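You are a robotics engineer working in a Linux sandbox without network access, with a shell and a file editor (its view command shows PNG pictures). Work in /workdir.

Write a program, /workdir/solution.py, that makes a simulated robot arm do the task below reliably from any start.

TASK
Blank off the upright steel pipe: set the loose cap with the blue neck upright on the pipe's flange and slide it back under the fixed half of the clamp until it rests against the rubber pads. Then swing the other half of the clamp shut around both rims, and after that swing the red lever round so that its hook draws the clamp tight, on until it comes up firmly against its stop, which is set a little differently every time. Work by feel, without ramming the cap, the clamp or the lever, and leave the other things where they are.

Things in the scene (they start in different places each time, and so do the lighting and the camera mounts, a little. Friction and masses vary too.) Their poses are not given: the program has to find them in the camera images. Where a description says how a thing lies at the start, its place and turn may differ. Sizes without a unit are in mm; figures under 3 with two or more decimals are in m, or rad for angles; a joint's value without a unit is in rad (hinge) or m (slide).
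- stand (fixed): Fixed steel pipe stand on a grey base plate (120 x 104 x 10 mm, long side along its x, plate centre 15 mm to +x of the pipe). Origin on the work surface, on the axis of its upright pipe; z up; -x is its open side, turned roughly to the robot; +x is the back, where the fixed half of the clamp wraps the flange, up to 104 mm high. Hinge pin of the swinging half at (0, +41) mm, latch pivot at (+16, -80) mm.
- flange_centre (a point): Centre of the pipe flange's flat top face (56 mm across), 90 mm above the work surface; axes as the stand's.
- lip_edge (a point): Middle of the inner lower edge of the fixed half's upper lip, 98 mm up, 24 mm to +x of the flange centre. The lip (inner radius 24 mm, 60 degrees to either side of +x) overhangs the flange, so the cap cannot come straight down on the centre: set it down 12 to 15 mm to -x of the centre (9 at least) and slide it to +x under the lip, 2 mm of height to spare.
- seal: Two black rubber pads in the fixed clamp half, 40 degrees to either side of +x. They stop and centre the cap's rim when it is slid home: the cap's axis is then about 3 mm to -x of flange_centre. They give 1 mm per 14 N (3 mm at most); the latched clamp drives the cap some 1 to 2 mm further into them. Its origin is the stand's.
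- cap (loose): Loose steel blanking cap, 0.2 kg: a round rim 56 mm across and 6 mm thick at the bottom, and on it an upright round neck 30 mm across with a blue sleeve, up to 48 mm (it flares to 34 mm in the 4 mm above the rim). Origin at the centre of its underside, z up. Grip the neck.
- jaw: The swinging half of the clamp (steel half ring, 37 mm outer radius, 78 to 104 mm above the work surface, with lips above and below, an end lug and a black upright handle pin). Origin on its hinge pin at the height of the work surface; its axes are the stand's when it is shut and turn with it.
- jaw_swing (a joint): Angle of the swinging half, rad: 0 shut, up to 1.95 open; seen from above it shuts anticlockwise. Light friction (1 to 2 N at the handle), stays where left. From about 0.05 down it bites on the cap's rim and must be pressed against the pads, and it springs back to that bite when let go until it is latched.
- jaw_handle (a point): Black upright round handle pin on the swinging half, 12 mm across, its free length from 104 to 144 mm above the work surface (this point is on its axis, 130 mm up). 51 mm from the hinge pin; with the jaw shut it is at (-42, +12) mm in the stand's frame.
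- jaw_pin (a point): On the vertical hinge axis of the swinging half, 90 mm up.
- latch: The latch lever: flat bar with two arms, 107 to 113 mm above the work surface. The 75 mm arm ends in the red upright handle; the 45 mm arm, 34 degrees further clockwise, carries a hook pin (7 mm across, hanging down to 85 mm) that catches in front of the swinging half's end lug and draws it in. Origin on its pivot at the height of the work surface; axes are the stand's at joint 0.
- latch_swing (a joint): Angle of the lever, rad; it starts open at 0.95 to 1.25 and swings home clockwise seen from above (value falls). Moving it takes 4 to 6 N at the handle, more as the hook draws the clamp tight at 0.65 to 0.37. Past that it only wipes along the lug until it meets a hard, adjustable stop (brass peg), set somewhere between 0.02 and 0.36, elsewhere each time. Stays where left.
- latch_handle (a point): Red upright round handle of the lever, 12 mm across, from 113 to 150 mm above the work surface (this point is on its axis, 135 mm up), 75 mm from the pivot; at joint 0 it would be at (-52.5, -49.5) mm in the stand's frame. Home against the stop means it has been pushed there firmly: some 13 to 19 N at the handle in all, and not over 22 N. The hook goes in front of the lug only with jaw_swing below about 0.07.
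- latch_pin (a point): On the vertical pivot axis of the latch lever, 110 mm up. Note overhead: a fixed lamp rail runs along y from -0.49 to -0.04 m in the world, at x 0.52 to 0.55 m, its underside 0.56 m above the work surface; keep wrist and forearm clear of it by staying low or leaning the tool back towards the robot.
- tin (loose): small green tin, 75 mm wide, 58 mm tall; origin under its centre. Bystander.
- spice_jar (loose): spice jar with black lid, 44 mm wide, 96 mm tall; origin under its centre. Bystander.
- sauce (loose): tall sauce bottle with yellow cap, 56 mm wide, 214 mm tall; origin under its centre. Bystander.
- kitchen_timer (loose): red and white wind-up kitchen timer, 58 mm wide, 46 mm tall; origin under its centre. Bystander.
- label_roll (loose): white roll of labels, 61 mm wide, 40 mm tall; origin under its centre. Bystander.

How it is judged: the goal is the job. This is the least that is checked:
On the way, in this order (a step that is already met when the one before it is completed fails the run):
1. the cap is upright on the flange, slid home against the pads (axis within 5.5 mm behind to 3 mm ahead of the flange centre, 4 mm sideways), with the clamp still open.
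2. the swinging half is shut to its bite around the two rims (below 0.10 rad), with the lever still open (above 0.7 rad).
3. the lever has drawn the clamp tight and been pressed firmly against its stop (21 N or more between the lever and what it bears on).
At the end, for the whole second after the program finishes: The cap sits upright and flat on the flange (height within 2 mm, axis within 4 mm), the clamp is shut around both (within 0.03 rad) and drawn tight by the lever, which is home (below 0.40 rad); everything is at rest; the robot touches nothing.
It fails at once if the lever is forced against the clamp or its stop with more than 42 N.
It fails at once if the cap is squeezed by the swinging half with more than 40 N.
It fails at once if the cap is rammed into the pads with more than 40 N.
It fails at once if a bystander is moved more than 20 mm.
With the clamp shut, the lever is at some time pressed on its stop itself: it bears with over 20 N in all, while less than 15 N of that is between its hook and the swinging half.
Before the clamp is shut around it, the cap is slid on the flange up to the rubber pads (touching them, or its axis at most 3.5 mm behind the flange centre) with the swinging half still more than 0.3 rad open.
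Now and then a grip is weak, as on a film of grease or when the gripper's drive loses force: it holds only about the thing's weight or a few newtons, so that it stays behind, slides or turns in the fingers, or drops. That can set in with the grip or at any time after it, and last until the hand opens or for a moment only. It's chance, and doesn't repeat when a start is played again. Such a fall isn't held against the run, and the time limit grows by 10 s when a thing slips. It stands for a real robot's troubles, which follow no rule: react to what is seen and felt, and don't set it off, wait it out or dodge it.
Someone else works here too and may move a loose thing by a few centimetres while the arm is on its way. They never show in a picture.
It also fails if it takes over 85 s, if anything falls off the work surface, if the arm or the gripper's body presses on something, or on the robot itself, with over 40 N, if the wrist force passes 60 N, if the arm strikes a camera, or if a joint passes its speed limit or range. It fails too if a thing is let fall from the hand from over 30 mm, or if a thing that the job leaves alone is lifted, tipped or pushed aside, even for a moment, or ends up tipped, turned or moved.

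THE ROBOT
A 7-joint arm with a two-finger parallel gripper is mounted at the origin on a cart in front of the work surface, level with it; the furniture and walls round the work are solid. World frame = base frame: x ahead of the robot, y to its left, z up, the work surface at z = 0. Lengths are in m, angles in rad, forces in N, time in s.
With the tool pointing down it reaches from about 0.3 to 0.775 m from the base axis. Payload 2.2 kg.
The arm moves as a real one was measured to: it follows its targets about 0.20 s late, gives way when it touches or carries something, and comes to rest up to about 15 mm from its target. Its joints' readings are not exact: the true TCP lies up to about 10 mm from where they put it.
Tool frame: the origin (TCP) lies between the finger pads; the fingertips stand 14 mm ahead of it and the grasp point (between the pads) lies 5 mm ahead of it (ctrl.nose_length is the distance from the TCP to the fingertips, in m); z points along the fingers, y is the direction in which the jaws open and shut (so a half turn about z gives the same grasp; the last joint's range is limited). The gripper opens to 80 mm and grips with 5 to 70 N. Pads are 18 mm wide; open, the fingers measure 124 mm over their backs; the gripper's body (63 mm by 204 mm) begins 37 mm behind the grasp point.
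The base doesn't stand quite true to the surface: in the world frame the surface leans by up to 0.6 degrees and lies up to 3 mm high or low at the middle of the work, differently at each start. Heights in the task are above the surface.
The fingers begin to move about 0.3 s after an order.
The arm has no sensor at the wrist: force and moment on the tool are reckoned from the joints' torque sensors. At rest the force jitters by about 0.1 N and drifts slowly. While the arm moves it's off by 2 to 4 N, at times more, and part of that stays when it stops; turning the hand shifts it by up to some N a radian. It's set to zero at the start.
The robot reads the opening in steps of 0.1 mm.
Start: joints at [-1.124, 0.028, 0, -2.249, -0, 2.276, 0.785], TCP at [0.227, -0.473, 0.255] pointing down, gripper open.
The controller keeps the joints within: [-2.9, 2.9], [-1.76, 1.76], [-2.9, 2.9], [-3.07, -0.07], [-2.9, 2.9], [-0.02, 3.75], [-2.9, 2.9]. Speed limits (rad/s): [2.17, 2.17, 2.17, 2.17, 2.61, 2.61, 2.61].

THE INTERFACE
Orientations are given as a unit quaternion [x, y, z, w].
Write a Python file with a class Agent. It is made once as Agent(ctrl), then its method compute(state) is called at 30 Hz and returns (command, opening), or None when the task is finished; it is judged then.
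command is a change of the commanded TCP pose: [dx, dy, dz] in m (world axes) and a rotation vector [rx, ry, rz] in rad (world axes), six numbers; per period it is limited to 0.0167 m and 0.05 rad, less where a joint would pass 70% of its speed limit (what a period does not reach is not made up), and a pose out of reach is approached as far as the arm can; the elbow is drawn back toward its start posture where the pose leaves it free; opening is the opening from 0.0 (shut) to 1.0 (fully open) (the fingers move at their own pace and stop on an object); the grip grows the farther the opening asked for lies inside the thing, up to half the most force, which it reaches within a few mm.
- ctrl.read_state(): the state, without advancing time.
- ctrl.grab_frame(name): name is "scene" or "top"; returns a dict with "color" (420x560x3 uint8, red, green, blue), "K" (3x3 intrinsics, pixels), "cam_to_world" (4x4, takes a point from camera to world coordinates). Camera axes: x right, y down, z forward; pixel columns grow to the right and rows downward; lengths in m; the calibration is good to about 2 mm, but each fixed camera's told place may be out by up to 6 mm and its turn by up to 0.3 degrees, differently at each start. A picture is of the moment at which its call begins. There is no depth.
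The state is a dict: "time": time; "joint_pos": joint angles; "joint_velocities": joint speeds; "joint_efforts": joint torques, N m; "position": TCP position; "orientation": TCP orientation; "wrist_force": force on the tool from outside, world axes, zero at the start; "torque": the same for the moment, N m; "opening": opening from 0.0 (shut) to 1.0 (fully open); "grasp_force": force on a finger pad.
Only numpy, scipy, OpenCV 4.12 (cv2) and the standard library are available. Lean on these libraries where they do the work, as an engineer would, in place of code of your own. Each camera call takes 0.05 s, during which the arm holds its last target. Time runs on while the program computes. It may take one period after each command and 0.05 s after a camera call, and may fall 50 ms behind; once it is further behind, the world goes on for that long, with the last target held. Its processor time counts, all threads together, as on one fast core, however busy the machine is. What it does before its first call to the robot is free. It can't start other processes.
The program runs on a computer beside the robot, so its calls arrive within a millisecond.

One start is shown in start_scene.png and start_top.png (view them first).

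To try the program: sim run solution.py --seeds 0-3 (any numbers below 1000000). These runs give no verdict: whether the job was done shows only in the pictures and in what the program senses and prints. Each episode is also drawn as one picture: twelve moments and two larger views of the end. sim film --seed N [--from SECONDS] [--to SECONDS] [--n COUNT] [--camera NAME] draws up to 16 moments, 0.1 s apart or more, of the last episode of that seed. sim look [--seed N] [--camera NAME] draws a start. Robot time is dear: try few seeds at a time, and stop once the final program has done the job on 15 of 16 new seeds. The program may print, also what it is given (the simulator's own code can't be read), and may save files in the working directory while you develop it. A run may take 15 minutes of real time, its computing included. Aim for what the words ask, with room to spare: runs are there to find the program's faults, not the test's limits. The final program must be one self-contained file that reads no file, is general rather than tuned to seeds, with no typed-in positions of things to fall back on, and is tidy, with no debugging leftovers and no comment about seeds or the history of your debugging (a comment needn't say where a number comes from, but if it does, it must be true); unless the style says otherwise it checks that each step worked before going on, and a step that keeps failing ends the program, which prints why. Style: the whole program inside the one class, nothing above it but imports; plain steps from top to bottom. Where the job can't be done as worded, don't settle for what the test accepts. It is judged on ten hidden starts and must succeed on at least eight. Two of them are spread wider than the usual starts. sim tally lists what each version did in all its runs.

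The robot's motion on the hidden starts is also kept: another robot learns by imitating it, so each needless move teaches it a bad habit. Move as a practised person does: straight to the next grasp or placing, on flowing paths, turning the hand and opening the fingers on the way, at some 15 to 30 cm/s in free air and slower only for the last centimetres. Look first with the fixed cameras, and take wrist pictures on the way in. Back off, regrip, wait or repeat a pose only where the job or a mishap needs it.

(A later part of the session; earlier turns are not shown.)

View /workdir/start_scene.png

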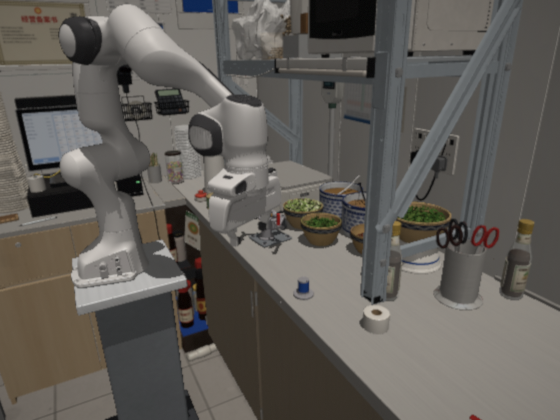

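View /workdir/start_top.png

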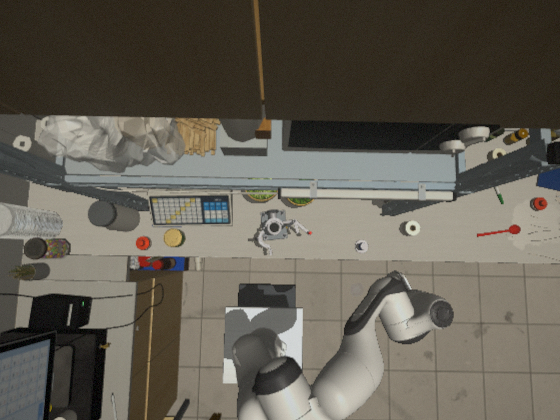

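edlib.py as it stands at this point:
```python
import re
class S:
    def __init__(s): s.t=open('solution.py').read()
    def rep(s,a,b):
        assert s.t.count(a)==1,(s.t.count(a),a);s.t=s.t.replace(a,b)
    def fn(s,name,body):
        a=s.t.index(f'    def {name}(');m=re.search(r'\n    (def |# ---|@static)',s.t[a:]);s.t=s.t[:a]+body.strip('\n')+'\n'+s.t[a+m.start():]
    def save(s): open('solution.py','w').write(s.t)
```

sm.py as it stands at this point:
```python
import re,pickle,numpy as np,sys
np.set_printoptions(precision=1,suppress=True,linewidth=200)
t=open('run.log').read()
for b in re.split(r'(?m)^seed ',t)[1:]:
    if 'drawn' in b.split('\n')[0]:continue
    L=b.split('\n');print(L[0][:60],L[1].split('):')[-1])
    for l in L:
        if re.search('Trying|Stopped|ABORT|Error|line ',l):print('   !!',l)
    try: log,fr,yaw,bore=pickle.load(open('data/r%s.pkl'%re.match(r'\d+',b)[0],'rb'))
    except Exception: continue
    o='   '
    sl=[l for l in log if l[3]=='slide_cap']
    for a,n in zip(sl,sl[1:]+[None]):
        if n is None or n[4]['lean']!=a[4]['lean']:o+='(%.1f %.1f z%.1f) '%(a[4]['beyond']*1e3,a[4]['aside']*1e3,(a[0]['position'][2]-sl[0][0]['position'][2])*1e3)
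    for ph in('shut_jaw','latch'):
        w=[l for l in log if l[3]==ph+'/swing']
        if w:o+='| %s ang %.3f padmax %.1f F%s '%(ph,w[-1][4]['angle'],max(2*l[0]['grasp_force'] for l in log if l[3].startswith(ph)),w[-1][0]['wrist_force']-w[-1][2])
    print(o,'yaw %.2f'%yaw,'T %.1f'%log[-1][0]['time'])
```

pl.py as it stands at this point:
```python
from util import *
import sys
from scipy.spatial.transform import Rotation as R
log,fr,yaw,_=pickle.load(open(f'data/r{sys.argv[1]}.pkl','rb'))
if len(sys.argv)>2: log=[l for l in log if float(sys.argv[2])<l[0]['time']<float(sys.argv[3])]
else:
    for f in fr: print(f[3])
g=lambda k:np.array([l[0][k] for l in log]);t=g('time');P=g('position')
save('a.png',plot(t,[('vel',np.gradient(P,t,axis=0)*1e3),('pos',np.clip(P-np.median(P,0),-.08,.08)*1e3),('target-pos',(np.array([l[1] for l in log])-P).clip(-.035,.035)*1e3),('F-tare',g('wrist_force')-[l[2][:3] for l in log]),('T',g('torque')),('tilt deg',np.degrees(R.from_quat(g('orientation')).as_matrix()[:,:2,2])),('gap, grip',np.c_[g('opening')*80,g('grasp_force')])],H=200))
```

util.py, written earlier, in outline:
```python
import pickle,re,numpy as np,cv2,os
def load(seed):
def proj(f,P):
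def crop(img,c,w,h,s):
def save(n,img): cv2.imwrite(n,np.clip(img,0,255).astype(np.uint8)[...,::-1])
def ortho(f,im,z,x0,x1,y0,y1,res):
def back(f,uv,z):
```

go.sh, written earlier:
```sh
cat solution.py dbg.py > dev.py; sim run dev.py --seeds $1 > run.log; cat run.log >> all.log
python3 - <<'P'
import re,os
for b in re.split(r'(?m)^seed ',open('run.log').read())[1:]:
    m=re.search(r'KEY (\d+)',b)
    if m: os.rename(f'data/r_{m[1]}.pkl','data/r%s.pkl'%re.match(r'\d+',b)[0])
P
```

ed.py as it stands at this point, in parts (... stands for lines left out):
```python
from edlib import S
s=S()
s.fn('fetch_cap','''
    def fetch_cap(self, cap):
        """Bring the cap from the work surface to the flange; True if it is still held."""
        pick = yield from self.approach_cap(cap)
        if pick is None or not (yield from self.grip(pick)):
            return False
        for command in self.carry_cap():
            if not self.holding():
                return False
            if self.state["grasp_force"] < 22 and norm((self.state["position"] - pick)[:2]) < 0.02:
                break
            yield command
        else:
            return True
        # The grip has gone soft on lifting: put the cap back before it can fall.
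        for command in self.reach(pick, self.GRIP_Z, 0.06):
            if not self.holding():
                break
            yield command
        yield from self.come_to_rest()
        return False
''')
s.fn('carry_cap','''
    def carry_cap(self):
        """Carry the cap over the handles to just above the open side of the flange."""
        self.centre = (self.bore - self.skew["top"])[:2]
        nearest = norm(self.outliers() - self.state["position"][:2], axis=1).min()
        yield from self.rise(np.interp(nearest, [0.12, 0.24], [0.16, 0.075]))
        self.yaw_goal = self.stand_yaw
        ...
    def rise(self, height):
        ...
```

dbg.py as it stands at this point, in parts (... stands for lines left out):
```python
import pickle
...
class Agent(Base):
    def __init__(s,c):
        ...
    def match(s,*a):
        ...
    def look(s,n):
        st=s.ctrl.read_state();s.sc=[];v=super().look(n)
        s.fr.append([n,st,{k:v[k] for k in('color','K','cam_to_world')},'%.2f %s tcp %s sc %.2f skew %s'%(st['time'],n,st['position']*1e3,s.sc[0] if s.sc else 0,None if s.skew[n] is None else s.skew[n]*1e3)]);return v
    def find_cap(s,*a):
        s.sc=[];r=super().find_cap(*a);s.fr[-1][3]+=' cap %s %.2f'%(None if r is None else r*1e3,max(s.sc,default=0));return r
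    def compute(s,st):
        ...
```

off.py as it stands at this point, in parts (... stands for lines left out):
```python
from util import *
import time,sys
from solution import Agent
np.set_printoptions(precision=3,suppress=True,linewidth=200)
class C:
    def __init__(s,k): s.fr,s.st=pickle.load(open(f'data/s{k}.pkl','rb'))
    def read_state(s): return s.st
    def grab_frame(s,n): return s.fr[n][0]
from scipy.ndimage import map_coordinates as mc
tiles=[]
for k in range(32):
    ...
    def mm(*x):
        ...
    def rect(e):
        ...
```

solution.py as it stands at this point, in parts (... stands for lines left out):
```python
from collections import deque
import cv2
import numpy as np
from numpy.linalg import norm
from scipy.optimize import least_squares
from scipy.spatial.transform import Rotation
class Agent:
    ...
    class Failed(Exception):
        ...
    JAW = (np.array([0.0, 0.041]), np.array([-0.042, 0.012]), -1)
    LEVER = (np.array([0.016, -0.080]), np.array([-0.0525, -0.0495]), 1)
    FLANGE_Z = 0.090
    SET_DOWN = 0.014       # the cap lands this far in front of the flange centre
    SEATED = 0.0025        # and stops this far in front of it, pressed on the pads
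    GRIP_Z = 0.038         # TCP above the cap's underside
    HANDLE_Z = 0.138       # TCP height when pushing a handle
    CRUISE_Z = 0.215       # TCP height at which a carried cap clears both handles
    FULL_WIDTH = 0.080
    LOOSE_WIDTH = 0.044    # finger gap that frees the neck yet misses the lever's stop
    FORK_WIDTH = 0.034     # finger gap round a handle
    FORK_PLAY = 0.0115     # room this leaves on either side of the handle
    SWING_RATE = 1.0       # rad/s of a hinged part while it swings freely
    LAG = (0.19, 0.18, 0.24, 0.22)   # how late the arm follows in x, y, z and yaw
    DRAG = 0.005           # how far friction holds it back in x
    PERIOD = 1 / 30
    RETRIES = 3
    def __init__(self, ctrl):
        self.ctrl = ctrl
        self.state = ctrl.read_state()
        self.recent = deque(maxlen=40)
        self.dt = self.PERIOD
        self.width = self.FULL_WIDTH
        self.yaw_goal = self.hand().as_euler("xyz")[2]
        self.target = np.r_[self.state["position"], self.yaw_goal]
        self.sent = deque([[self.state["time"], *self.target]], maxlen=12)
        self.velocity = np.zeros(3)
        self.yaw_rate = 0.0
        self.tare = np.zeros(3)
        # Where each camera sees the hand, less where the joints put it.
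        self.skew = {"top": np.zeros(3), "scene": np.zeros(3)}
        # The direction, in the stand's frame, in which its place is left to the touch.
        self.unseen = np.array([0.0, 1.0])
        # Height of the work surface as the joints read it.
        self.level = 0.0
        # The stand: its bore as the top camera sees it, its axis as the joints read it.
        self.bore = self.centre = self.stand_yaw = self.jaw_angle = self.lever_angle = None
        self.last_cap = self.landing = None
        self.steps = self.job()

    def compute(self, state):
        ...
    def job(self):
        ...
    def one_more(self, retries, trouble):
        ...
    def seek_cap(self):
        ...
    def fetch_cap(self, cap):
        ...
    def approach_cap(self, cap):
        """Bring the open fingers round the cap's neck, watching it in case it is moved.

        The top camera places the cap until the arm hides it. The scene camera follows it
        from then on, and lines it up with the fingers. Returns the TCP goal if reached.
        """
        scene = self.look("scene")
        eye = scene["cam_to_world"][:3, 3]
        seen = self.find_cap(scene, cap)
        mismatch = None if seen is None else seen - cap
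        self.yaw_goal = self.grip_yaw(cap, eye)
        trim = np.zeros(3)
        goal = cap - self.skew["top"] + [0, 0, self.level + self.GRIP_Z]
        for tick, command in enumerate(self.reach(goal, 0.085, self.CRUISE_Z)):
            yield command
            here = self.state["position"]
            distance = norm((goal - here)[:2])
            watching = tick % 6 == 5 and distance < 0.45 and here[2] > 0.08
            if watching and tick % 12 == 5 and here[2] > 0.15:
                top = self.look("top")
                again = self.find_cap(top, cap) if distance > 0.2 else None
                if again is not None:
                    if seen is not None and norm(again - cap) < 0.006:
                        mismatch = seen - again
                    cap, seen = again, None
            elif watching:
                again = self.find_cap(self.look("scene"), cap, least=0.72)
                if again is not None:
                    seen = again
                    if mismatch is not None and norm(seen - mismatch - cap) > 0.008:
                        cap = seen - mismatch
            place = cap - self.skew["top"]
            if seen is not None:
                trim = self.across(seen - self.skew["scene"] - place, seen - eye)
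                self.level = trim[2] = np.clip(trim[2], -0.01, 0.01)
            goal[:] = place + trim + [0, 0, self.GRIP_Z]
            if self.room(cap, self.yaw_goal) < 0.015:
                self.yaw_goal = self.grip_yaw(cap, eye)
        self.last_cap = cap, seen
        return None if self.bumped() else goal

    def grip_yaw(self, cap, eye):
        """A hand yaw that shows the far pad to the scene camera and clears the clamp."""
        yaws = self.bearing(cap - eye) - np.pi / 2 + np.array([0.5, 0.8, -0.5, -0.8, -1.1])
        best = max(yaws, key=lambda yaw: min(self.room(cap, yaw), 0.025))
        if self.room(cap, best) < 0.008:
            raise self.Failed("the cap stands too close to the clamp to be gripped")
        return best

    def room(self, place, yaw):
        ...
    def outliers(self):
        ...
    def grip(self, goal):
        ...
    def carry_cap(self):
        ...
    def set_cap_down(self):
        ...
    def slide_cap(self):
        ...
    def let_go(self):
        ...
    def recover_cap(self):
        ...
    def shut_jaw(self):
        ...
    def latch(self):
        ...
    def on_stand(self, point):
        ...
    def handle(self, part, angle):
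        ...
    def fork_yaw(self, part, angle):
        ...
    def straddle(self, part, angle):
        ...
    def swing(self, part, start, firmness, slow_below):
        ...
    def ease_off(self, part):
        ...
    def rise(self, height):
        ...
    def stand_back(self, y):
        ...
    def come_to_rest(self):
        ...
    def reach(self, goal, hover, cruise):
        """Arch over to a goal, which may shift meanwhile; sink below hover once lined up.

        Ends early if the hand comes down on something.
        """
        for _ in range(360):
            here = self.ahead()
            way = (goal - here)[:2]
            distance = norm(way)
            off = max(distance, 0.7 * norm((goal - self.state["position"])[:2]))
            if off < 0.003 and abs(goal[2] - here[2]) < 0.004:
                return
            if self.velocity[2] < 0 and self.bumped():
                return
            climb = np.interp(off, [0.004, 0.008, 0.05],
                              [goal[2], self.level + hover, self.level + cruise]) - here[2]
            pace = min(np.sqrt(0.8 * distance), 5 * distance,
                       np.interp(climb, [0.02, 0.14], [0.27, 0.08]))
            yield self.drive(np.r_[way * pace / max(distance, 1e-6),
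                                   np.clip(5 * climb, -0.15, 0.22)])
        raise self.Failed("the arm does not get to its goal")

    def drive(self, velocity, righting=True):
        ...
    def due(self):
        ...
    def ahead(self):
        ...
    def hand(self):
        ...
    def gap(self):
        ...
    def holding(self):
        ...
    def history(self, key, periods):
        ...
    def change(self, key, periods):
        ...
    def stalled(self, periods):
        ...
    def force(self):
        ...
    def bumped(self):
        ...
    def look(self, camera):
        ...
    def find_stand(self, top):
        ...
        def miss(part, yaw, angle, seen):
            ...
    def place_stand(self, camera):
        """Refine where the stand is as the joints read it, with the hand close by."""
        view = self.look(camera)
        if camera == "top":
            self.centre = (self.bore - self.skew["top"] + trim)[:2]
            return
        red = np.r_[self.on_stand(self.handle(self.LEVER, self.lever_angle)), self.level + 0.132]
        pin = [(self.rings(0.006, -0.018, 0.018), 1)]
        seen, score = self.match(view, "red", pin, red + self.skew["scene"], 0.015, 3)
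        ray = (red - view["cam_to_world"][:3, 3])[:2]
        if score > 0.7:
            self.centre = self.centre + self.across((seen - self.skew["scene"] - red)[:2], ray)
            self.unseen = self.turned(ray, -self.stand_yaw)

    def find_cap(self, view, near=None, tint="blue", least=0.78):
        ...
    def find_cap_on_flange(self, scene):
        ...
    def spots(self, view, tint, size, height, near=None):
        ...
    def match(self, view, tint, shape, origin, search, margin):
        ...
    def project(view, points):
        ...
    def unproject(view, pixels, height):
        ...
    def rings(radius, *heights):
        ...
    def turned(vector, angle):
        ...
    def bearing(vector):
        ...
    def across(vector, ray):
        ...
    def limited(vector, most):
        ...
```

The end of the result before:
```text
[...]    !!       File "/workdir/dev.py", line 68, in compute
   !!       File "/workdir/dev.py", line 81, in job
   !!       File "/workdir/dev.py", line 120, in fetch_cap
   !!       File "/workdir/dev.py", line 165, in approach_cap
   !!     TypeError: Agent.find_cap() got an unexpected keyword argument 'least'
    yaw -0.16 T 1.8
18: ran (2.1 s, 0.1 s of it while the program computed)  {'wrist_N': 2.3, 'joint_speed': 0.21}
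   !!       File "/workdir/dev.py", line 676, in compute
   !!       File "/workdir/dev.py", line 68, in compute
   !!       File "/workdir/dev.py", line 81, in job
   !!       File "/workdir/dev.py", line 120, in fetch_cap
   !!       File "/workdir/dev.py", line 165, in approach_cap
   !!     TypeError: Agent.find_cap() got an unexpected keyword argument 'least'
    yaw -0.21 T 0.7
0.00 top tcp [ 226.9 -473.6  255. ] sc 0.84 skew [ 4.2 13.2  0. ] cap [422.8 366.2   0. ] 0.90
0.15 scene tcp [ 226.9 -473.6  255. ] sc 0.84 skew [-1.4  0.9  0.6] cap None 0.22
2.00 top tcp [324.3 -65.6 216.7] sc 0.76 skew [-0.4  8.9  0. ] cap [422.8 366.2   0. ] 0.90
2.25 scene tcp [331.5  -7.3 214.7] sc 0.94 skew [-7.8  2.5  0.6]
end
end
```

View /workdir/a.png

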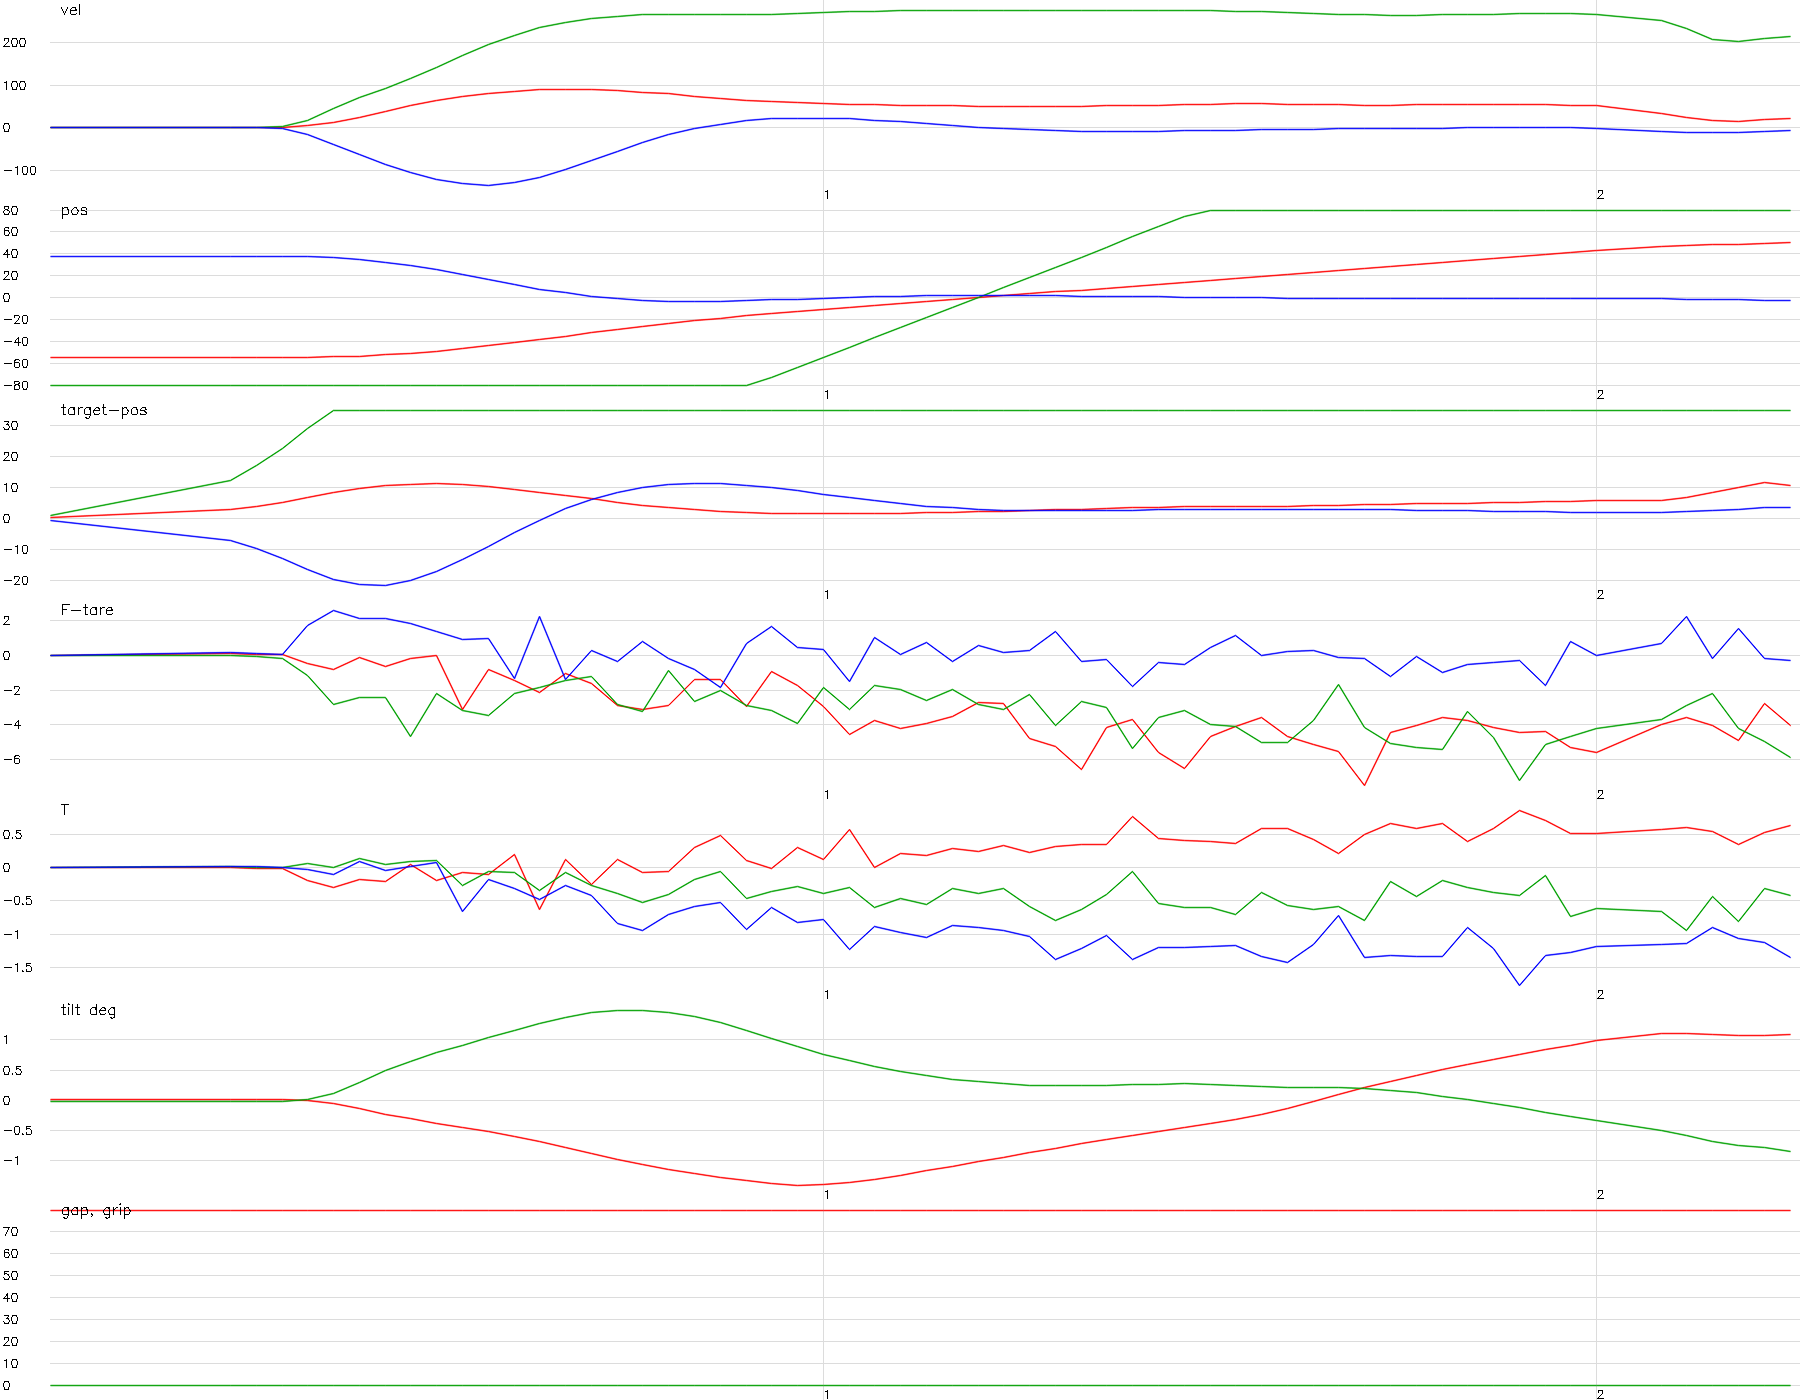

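```bash
cd /workdir; sed -i 's/def find_cap(s,\*a)/def find_cap(s,*a,**k)/; s/find_cap(\*a)/find_cap(*a,**k)/' dbg.py; cat > ed.py <<'E'
from edlib import S
s=S()
s.fn('fetch_cap','''
    def fetch_cap(self, cap):
        """Bring the cap from the work surface to the flange; True if it is still held."""
        pick = yield from self.approach_cap(cap)
        if pick is None or not (yield from self.grip(pick)):
            return False
        for command in self.carry_cap():
            yield command
            if not self.holding():
                return False
            if self.state["grasp_force"] < 22 and norm((self.state["position"] - pick)[:2]) < 0.02:
                yield from self.put_cap_back(pick)
                return False
        return True

    def put_cap_back(self, pick):
        """The grip has gone soft on lifting: lower the cap again before it can fall."""
        for command in self.reach(pick, self.GRIP_Z, 0.06):
            yield command
            if not self.holding():
                break
        yield from self.come_to_rest()
''')
s.save()
E
python3 ed.py; cp dbg.py dbg0.py; cat >> dbg.py <<'E'

Logged=Agent
class Agent(Logged):
    def grip_yaw(s,cap,eye):
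        if abs(cap[1])<.29: print('Trying FORCED yaw');return s.bearing(cap-eye)-np.pi/2-(.8 if cap[1]>0 else .5)
        return super().grip_yaw(cap,eye)
    def compute(s,st):
        if s.ph and s.ph.startswith('fetch') and st['position'][0]>.52 and st['position'][2]>.055 and st['grasp_force']>20: st=dict(st,grasp_force=10.)
        return super().compute(st)
E
sh go.sh 105,26,12,18; cp dbg0.py dbg.py; python3 sm.py; python3 pl.py 105;awk "/^seed 26:/,/KEY/" run.log | cut -c1-130 | head -16;  python3 pl.py 105 0 30
```

View /workdir/a.png

```text
105: ran (9.23 s, 0.1 s of it while the program computed)  {'wrist_N': 4.42, 'joint_speed': 0.34}; upsets: ['cap was moved 29 mm at 3.5 s']
   !!       File "/workdir/dev.py", line 677, in compute
   !!       File "/workdir/dev.py", line 68, in compute
   !!       File "/workdir/dev.py", line 81, in job
   !!       File "/workdir/dev.py", line 123, in fetch_cap
   !!       File "/workdir/dev.py", line 222, in carry_cap
   !!       File "/workdir/dev.py", line 562, in place_stand
   !!     NameError: name 'trim' is not defined
    yaw -0.03 T 7.8
26: ran (12.6 s, 0.1 s of it while the program computed)  {'wrist_N': 3.74, 'joint_speed': 0.32}
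   !!     Trying again: the cap is not held fast
   !!       File "/workdir/dev.py", line 677, in compute
   !!       File "/workdir/dev.py", line 68, in compute
   !!       File "/workdir/dev.py", line 87, in job
   !!       File "/workdir/dev.py", line 306, in recover_cap
   !!       File "/workdir/dev.py", line 123, in fetch_cap
   !!       File "/workdir/dev.py", line 222, in carry_cap
   !!       File "/workdir/dev.py", line 562, in place_stand
   !!     NameError: name 'trim' is not defined
    yaw 0.10 T 11.2
12: ran (20.37 s, 0.36 s of it while the program computed)  {'wrist_N': 22.4, 'joint_speed': 0.45}
   !!     Trying FORCED yaw
   !!     Trying again: the cap is not held fast
   !!     Trying FORCED yaw
   !!     Trying again: the cap is not held fast
   !!     Trying FORCED yaw
   !!     Trying again: the cap is not held fast
   !!     Trying FORCED yaw
   !!     Stopped: the cap is not held fast
    yaw -0.16 T 19.0
18: ran (7.21 s, 0.09 s of it while the program computed)  {'wrist_N': 3.66, 'joint_speed': 0.26}; upsets: ['cap was moved 35 mm at 1.2 s']
   !!     Trying FORCED yaw
   !!       File "/workdir/dev.py", line 677, in compute
   !!       File "/workdir/dev.py", line 68, in compute
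   !!       File "/workdir/dev.py", line 81, in job
   !!       File "/workdir/dev.py", line 123, in fetch_cap
   !!       File "/workdir/dev.py", line 222, in carry_cap
   !!       File "/workdir/dev.py", line 562, in place_stand
   !!     NameError: name 'trim' is not defined
    yaw -0.21 T 5.8
0.00 top tcp [ 226.9 -473.6  255. ] sc 0.84 skew [ 4.2 13.2  0. ] cap [422.8 366.2   0. ] 0.90
0.15 scene tcp [ 226.9 -473.6  255. ] sc 0.84 skew [-1.4  0.9  0.6] cap None 0.22
2.00 top tcp [324.3 -65.6 216.7] sc 0.76 skew [-0.4  8.9  0. ] cap [422.8 366.2   0. ] 0.90
2.25 scene tcp [331.5  -7.3 214.7] sc 0.94 skew [-7.8  2.5  0.6] cap [417.4 373.5   0. ] 0.87
2.50 top tcp [341.1  47.2 218.8] sc 0.73 skew [-1.1  8.9  0. ] cap [422.8 366.2   0. ] 0.90
2.75 scene tcp [354.2 105.1 222.3] sc 0.89 skew [-6.7  2.1  0.5] cap [418.4 376.6   0. ] 0.87
3.00 top tcp [366.9 164.6 222.1] sc 0.79 skew [-0.4  7.5  0. ] cap [422.8 366.2   0. ] 0.88
3.25 scene tcp [381.9 221.7 222. ] sc 0.93 skew [-9.2  2.6 -0.3] cap [418.4 376.6   0. ] 0.87
3.50 top tcp [398.4 280.8 221.8] sc 0.73 skew [1.6 7.5 0. ]
3.75 scene tcp [413.4 333.2 219.1] sc 0.92 skew [-9.8  2.7 -0.4] cap [441.2 393.8   0. ] 0.88
4.00 top tcp [426.5 360.3 193.8] sc 0.67 skew [1.  8.5 0. ]
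4.25 scene tcp [442.9 372.2 157.2] sc 0.93 skew [-10.2   2.9  -0.4] cap [441.2 393.8   0. ] 0.89
4.50 scene tcp [448.6 377.7 116.3] sc 0.94 skew [-11.4   3.3  -0.2] cap [441.2 393.8   0. ] 0.89
7.78 top tcp [468.1  63.5 219.4] sc 0.80 skew [ 0.4 11.   0. ]
end
end
seed 26: ran (12.6 s, 0.1 s of it while the program computed)
  peaks (forces smoothed over 0.04 s; joint_speed as a share of its limit): {'wrist_N': 3.74, 'joint_speed': 0.32}
  printed:
    0.0 fetch_cap/approach_cap [ 226.9 -473.6  255. ] gap 80.0 g 0 F [0. 0. 0.] lev 0.0 ctr [467.7  18.6] 
    3.1 fetch_cap/grip [ 535.7 -312.6   50.9] gap 80.0 g 0 F [-0.4  0.4 -0.5] lev 1.7 ctr [467.7  18.6] 
    4.0 fetch_cap [ 537.4 -315.1   40.8] gap 28.4 g 35 F [-1.6  4.   2.4] lev 1.7 ctr [479.5   9.9] 
    4.5 fetch_cap/put_cap_back [ 541.5 -317.1   56.7] gap 28.4 g 10 F [ 0.3  2.9 -6.3] lev 1.7 ctr [479.5   9.9] 
    5.7 fetch_cap/put_cap_back/come_to_rest [ 533.1 -311.8   46. ] gap 28.4 g 35 F [-1.1  3.8 -2.4] lev 1.7 ctr [479.5   9.9] 
    Trying again: the cap is not held fast
    5.9 recover_cap/let_go [ 536.9 -313.4   44.4] gap 28.4 g 35 F [-1.   2.2 -1.8] lev 1.7 ctr [479.5   9.9] 
    6.3 recover_cap/rise [ 537.5 -314.1   42.7] gap 34.6 g 0 F [-0.8  2.7  0.9] lev 1.7 ctr [479.5   9.9] 
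    6.6 recover_cap/come_to_rest [ 538.9 -315.4   46. ] gap 44.0 g 0 F [-0.5  2.8 -1.2] lev 1.7 ctr [479.5   9.9] 
    6.9 recover_cap/fetch_cap/approach_cap [ 540.6 -316.6   90.5] gap 76.0 g 0 F [-0.1  1.5 -1.2] lev 1.7 ctr [479.5   9.9] 
    8.3 recover_cap/fetch_cap/grip [ 534.7 -306.9   53.3] gap 80.0 g 0 F [0.5 1.  0.2] lev 4.4 ctr [479.5   9.9] 
    9.2 recover_cap/fetch_cap [ 537.2 -308.8   43.3] gap 28.5 g 35 F [-1.   1.8  0.9] lev 4.4 ctr [479.5   9.9] 
    Traceback (most recent call last):
```

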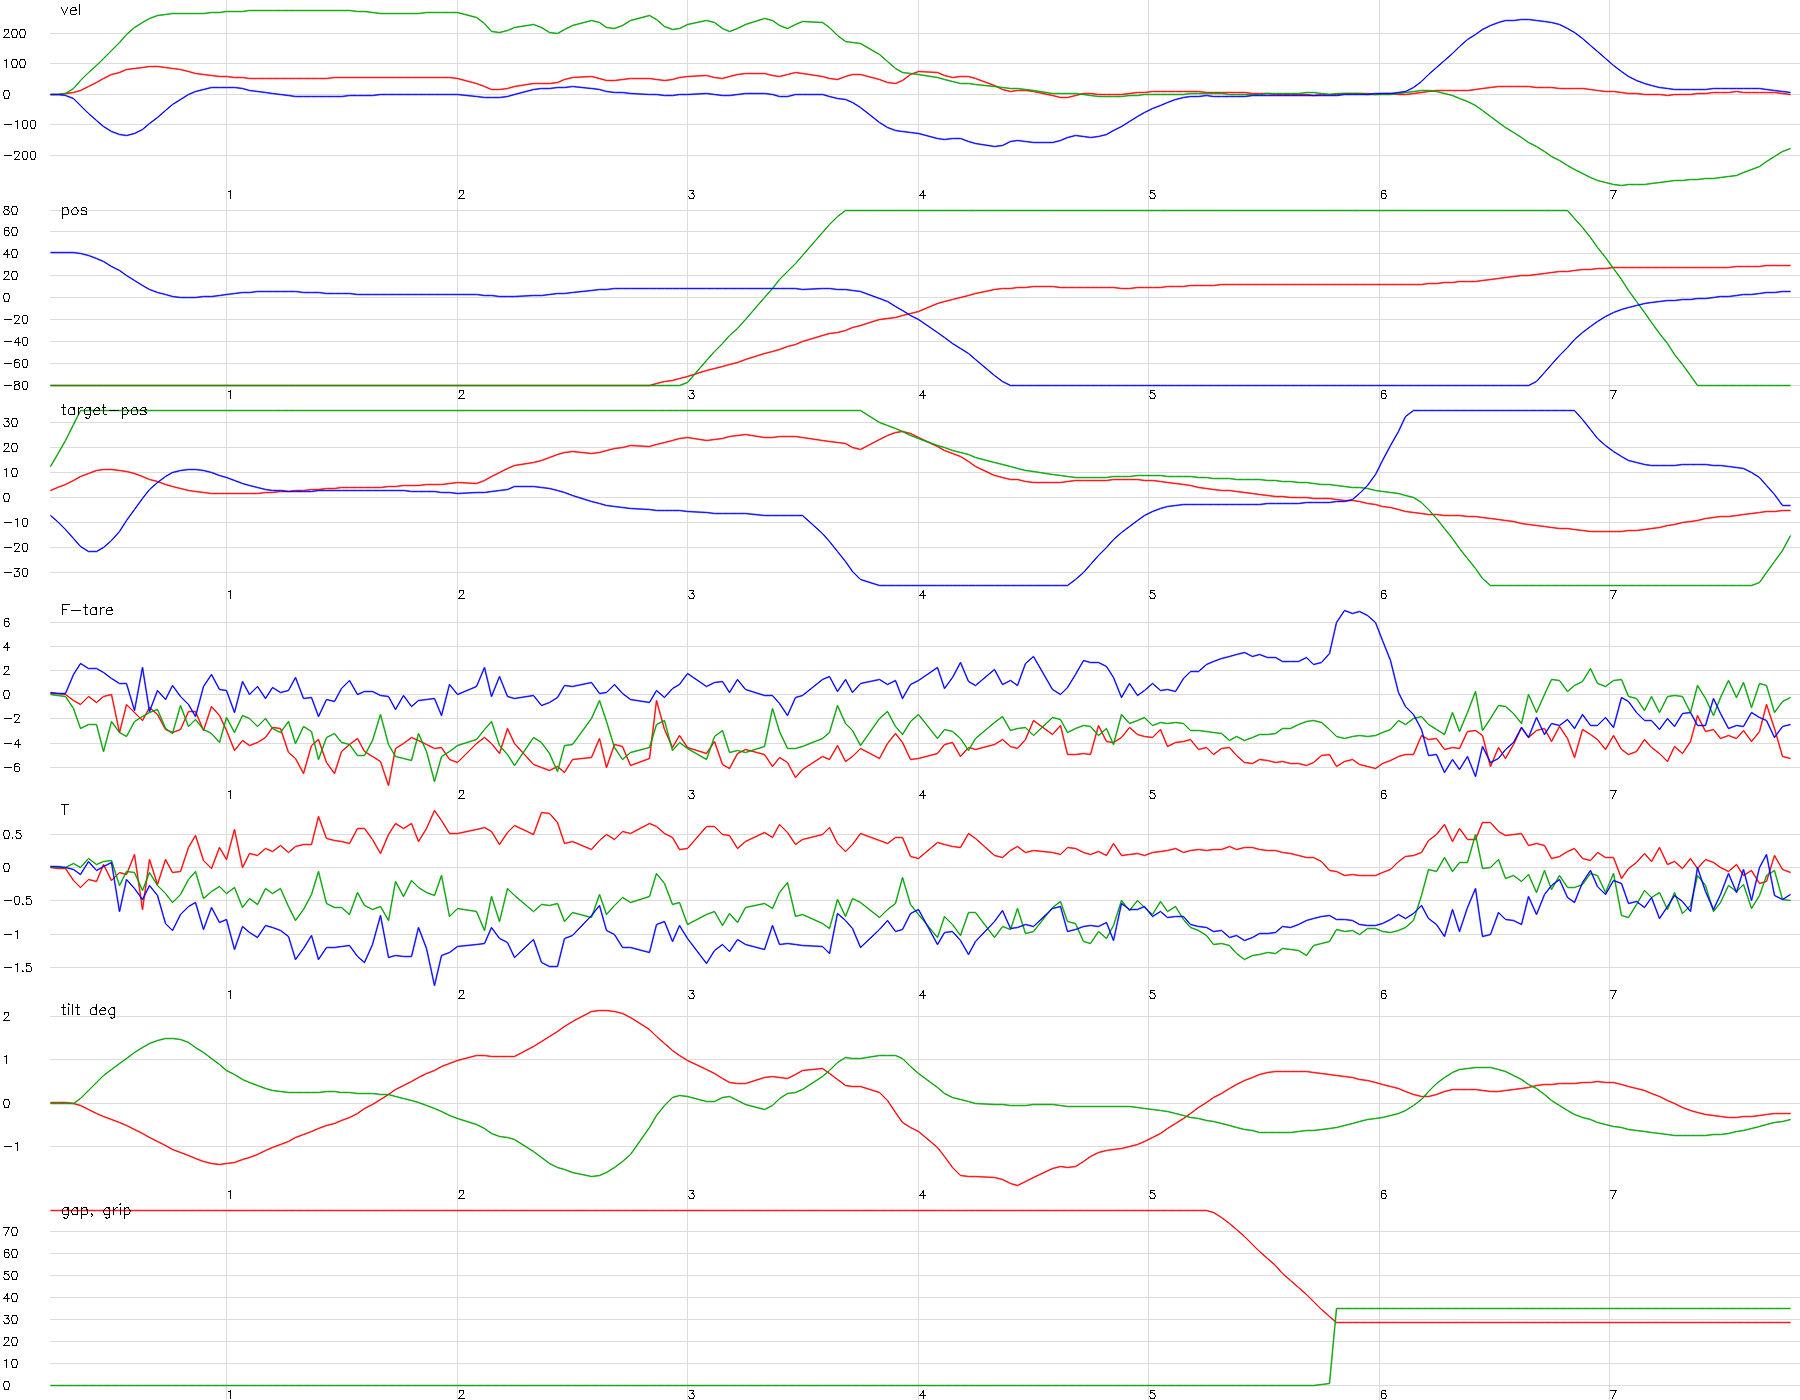

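```bash
cd /workdir; sed -i 's/self.skew\["top"\] + trim)/self.skew["top"])/' solution.py; awk "/^seed 12:/,/KEY/" run.log | cut -c1-130 | head -12; python3 - <<'E'
from util import *
from solution import Agent
np.set_printoptions(precision=0,suppress=True,linewidth=200)
class C:
    def __init__(s,k): s.fr,s.st=pickle.load(open(f'data/s{k}.pkl','rb'))
    def read_state(s): return s.st
    def grab_frame(s,n): return s.fr[n][0]
for k in range(32):
    a=Agent(C(k));top=a.look('top');a.find_stand(top);c=a.find_cap(top);eye=a.ctrl.fr['scene'][0]['cam_to_world'][:3,3]
    f=lambda c:np.array([a.room(c,a.bearing(c-eye)-np.pi/2+o) for o in(.5,.35,.8,-.35,-.6,-.9)])*1e3
    m=c-[0,np.sign(c[1])*.035,0]
    if f(m)[0]<25: print(k,c*1e3,f(c),f(m))
log,fr,*_=pickle.load(open('data/r12.pkl','rb'));f=fr[-2][2];g=fr[0][2]
save('b.png',np.hstack([crop(f['color'],proj(f,[.45,.28,.05])[0],90,90,7),crop(g['color'],proj(g,[.45,.24,.05])[0],90,90,7)]))
E
```

View /workdir/b.png

```text
seed 12: ran (20.37 s, 0.36 s of it while the program computed)
  peaks (forces smoothed over 0.04 s; joint_speed as a share of its limit): {'wrist_N': 22.4, 'joint_speed': 0.45}
  printed:
    Trying FORCED yaw
    0.0 fetch_cap/approach_cap [ 226.9 -473.6  255. ] gap 80.0 g 0 F [0. 0. 0.] lev 0.0 ctr [469.7  46.5] 
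    Trying again: the cap is not held fast
    4.7 recover_cap/let_go [436.3 272.   55.4] gap 79.8 g 9 F [-12.9  -3.2  15.1] lev -0.0 ctr [469.7  46.5] 
    5.1 recover_cap/rise [436.3 271.9  55.8] gap 80.0 g 5 F [-9.  -0.8  8.8] lev -0.0 ctr [469.7  46.5] 
    5.3 recover_cap/come_to_rest [436.  272.3  56.4] gap 80.0 g 1 F [-6.1  0.4  3.8] lev -0.0 ctr [469.7  46.5] 
    5.7 recover_cap/stand_back/reach [441.7 271.1  81.8] gap 80.0 g 0 F [-1.9  0.5 -1.9] lev -0.0 ctr [469.7  46.5] 
    Trying FORCED yaw
    6.7 recover_cap/fetch_cap/approach_cap [322.5 270.1 209.3] gap 80.0 g 0 F [-1.4  0.4  1. ] lev -0.0 ctr [469.7  46.5] 
11 [ 403. -275.    0.] [28. 25. 27. 51. 84. 99.] [-7. -4. -7. 23. 51. 64.]
12 [432. 275.   0.] [33. 36. 30. 45. 62. 95.] [-1.  1. -1. 17. 34. 63.]
14 [ 411. -328.    0.] [ 40.  45.  52.  45.  74. 100.] [14.  9. 43. 17. 42. 65.]
18 [ 427. -266.    0.] [ 41.  37.  38.  63.  99. 111.] [ 6.  3.  5. 35. 66. 76.]
19 [ 416. -253.    0.] [ 35.  34.  28.  61.  86. 103.] [-0. -1. -1. 37. 54. 68.]
30 [ 466. -300.    0.] [21. 16. 22. 76. 88. 93.] [-12.   1. -12.  48.  56.  59.]
31 [417. 214.   0.] [27. 21. 19. 44. 73. 94.] [-7. -8. -4. 22. 46. 61.]
```

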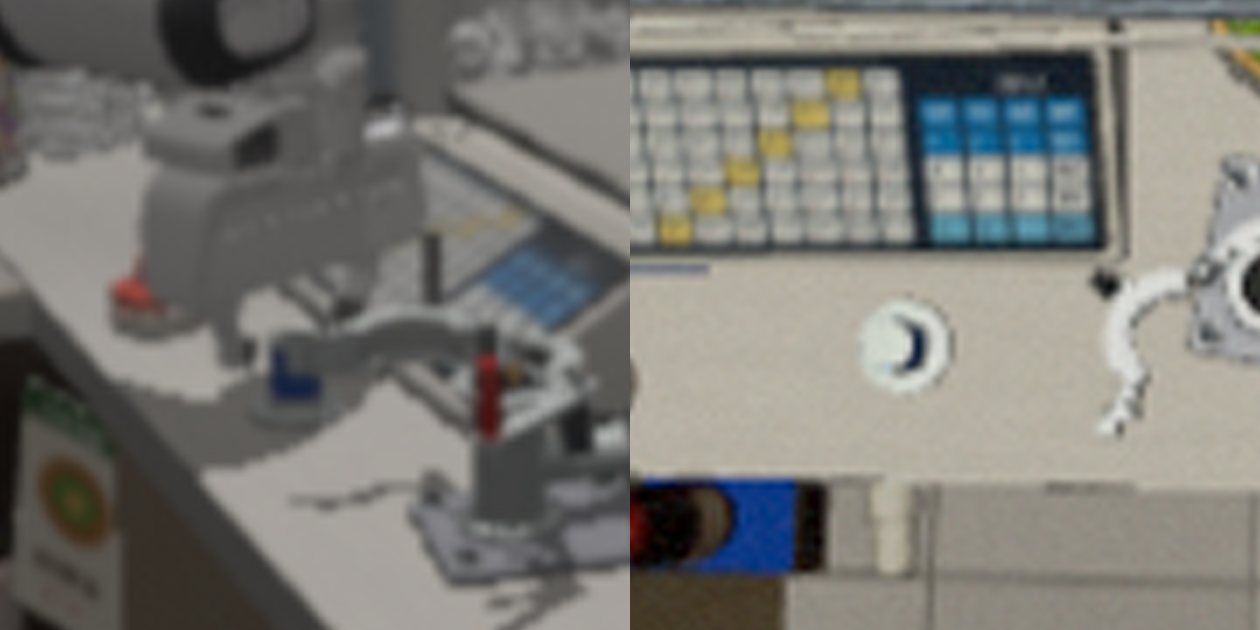

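```bash
cd /workdir; python3 pl.py 12 | grep scene | head -6; cat > ed.py <<'E'
from edlib import S
s=S()
s.rep('[0.5, 0.8, -0.5, -0.8, -1.1]','[0.5, -0.35, -0.6, -0.9]')
s.rep('min(self.room(cap, yaw), 0.025)','min(self.room(cap, yaw), 0.015)')
s.rep('self.room(cap, best) < 0.008','self.room(cap, best) < 0.005')
s.rep('''            if self.room(cap, self.yaw_goal) < 0.015:
''','''            if here[2] < 0.13 and seen is not None:
                self.width = 0.064
            if self.room(cap, self.yaw_goal) < 0.010:
''')
s.rep('least=0.72','least=0.65')
s.rep('''            off = max(distance, 0.7 * norm((goal - self.state["position"])[:2]))
''','''            off = max(distance, 0.7 * norm((goal - self.state["position"])[:2]),
                      0.1 * abs(self.yaw_goal - self.target[3]))
''')
s.rep('''        # Height of the work surface as the joints read it.
        self.level = 0.0''','''        # Height of the work surface as the joints read it; they tend to read a little high.
        self.level = 0.003''')
s.save()
E
python3 ed.py; python3 - <<'E'
import symtable,builtins
src=open('solution.py').read();t=symtable.symtable(src,'s','exec');g={s.get_name() for s in t.get_symbols()}
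def w(t):
    for s in t.get_symbols():
        if s.is_global() and s.get_name() not in g and not hasattr(builtins,s.get_name()):print('undefined',t.get_name(),s.get_name())
    for c in t.get_children():w(c)
w(t)
E
cat >> dbg.py <<'E'

Logged=Agent
class Agent(Logged):
    def room(s,p,y):
        return super().room(p,y)-(.025 if 0<p[1]<.25 and s.state['time']>3.2 else 0)
E
sh go.sh 105,12,31,18; cp dbg0.py dbg.py; python3 sm.py; python3 pl.py 12 | grep scene; grep -E "/grip" run.log; python3 pl.py 31 0 30
```

View /workdir/a.png

```text
0.15 scene tcp [ 226.9 -473.6  255. ] sc 0.90 skew [-2.2 -0.9 -4. ] cap None 0.00
1.80 scene tcp [ 328.4 -121.6  216.5] sc 0.88 skew [-1.7 -1.9 -7.3] cap [427.7 256.3   0. ] 0.74
2.30 scene tcp [351.   -7.1 216.4] sc 0.75 skew [-2.9 -0.4 -4.7] cap [427.7 256.3   0. ] 0.74
2.80 scene tcp [378.5 107.3 220.8] sc 0.87 skew [-4.4 -0.9 -8.6] cap [427.7 256.3   0. ] 0.75
3.30 scene tcp [417.3 217.9 219.5] sc 0.87 skew [-6.4  0.  -8.3] cap [427.7 253.2   0. ] 0.75
3.80 scene tcp [441.6 271.8 179.2] sc 0.87 skew [-5.9 -0.7 -9.6] cap [426.8 253.7   0. ] 0.76
105: ran (25.06 s, 0.06 s of it while the program computed)  {'wrist_N': 16.09, 'joint_speed': 0.57}; upsets: ['cap was moved 29 mm at 3.5 s']
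   (6.2 0.1 z0.2) (7.1 0.5 z0.3) (8.0 -1.4 z0.6) | shut_jaw ang 0.037 padmax 6.5 F[-5.4  3.6  2.1] | latch ang 0.112 padmax 15.8 F[ -5.6 -14.5   4.4]  yaw -0.03 T 23.7
12: ran (23.91 s, 0.06 s of it while the program computed)  {'wrist_N': 16.26, 'joint_speed': 0.59}
   (4.6 -0.3 z0.3) (5.1 0.2 z0.3) (5.7 -1.3 z0.4) | shut_jaw ang 0.038 padmax 6.5 F[-4.1  8.2 -0.8] | latch ang 0.253 padmax 15.9 F[ -8.2 -12.9   1.9]  yaw -0.16 T 22.5
31: ran (25.02 s, 0.11 s of it while the program computed)  {'wrist_N': 16.07, 'joint_speed': 0.59}; upsets: ['cap was moved 18 mm at 2.7 s']
   (2.1 -0.4 z0.2) (3.1 1.3 z0.2) (3.2 0.2 z0.4) | shut_jaw ang 0.033 padmax 6.6 F[-8.6  3.7  2.8] | latch ang 0.035 padmax 15.9 F[-10.4 -13.4   3.4]  yaw -0.03 T 23.6
18: ran (22.33 s)  {'wrist_N': 15.89, 'joint_speed': 0.56}; upsets: ['cap was moved 35 mm at 1.1 s']
   (3.9 0.8 z0.3) (4.4 1.5 z0.6) (6.1 -0.9 z0.8) | shut_jaw ang 0.016 padmax 6.3 F[-4.8  4.9  0.5] | latch ang 0.153 padmax 16.0 F[ -7.  -14.7   2.8]  yaw -0.21 T 20.9
0.11 scene tcp [ 226.9 -473.6  255. ] sc 0.90 skew [-2.2 -0.9 -4. ] cap None 0.00
1.76 scene tcp [ 327.8 -122.2  219.8] sc 0.85 skew [-5.1 -0.2 -5.7] cap [427.7 256.3   0. ] 0.75
2.26 scene tcp [349.5  -6.6 217.8] sc 0.96 skew [-4.8 -0.4 -6.2] cap [427.7 256.3   0. ] 0.75
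2.76 scene tcp [380.6 106.8 220.9] sc 0.93 skew [-5.1 -0.3 -6.8] cap [427.7 256.3   0. ] 0.75
3.26 scene tcp [419.4 218.6 217.7] sc 0.91 skew [-5.5 -0.4 -8.3] cap [426.8 253.7   0. ] 0.75
3.76 scene tcp [439.7 271.5 174.8] sc 0.92 skew [-5.7 -0.3 -7.6] cap [426.8 253.7   0. ] 0.77
4.01 scene tcp [441.3 271.3 134.1] sc 0.95 skew [-5.8 -0.5 -7.6] cap [427.7 256.3   0. ] 0.77
4.26 scene tcp [439.5 272.3  97. ] sc 0.83 skew [-4.9 -1.  -7.7] cap [426.8 253.7   0. ] 0.77
7.39 scene tcp [451.5  54.3 208.3] sc 0.00 skew [-4.9 -1.  -7.7]
    4.9 fetch_cap/grip [448.6 380.2  56. ] gap 64.9 g 0 F [-3.8 -3.1  0.6] lev 5.6 ctr [489.1  41.7] 
    4.6 fetch_cap/grip [437.3 272.6  50. ] gap 64.6 g 0 F [-3.1  0.1  0. ] lev 0.7 ctr [469.7  46.5] 
    4.5 fetch_cap/grip [415.6 230.7  53.6] gap 64.6 g 0 F [-4.3  0.4  1.1] lev 4.7 ctr [485.9   2.9] 
    2.8 fetch_cap/grip [ 457.4 -257.3   57.7] gap 69.3 g 0 F [ 0.8 -3.8  2.6] lev 5.3 ctr [479.2  -9. ]
```

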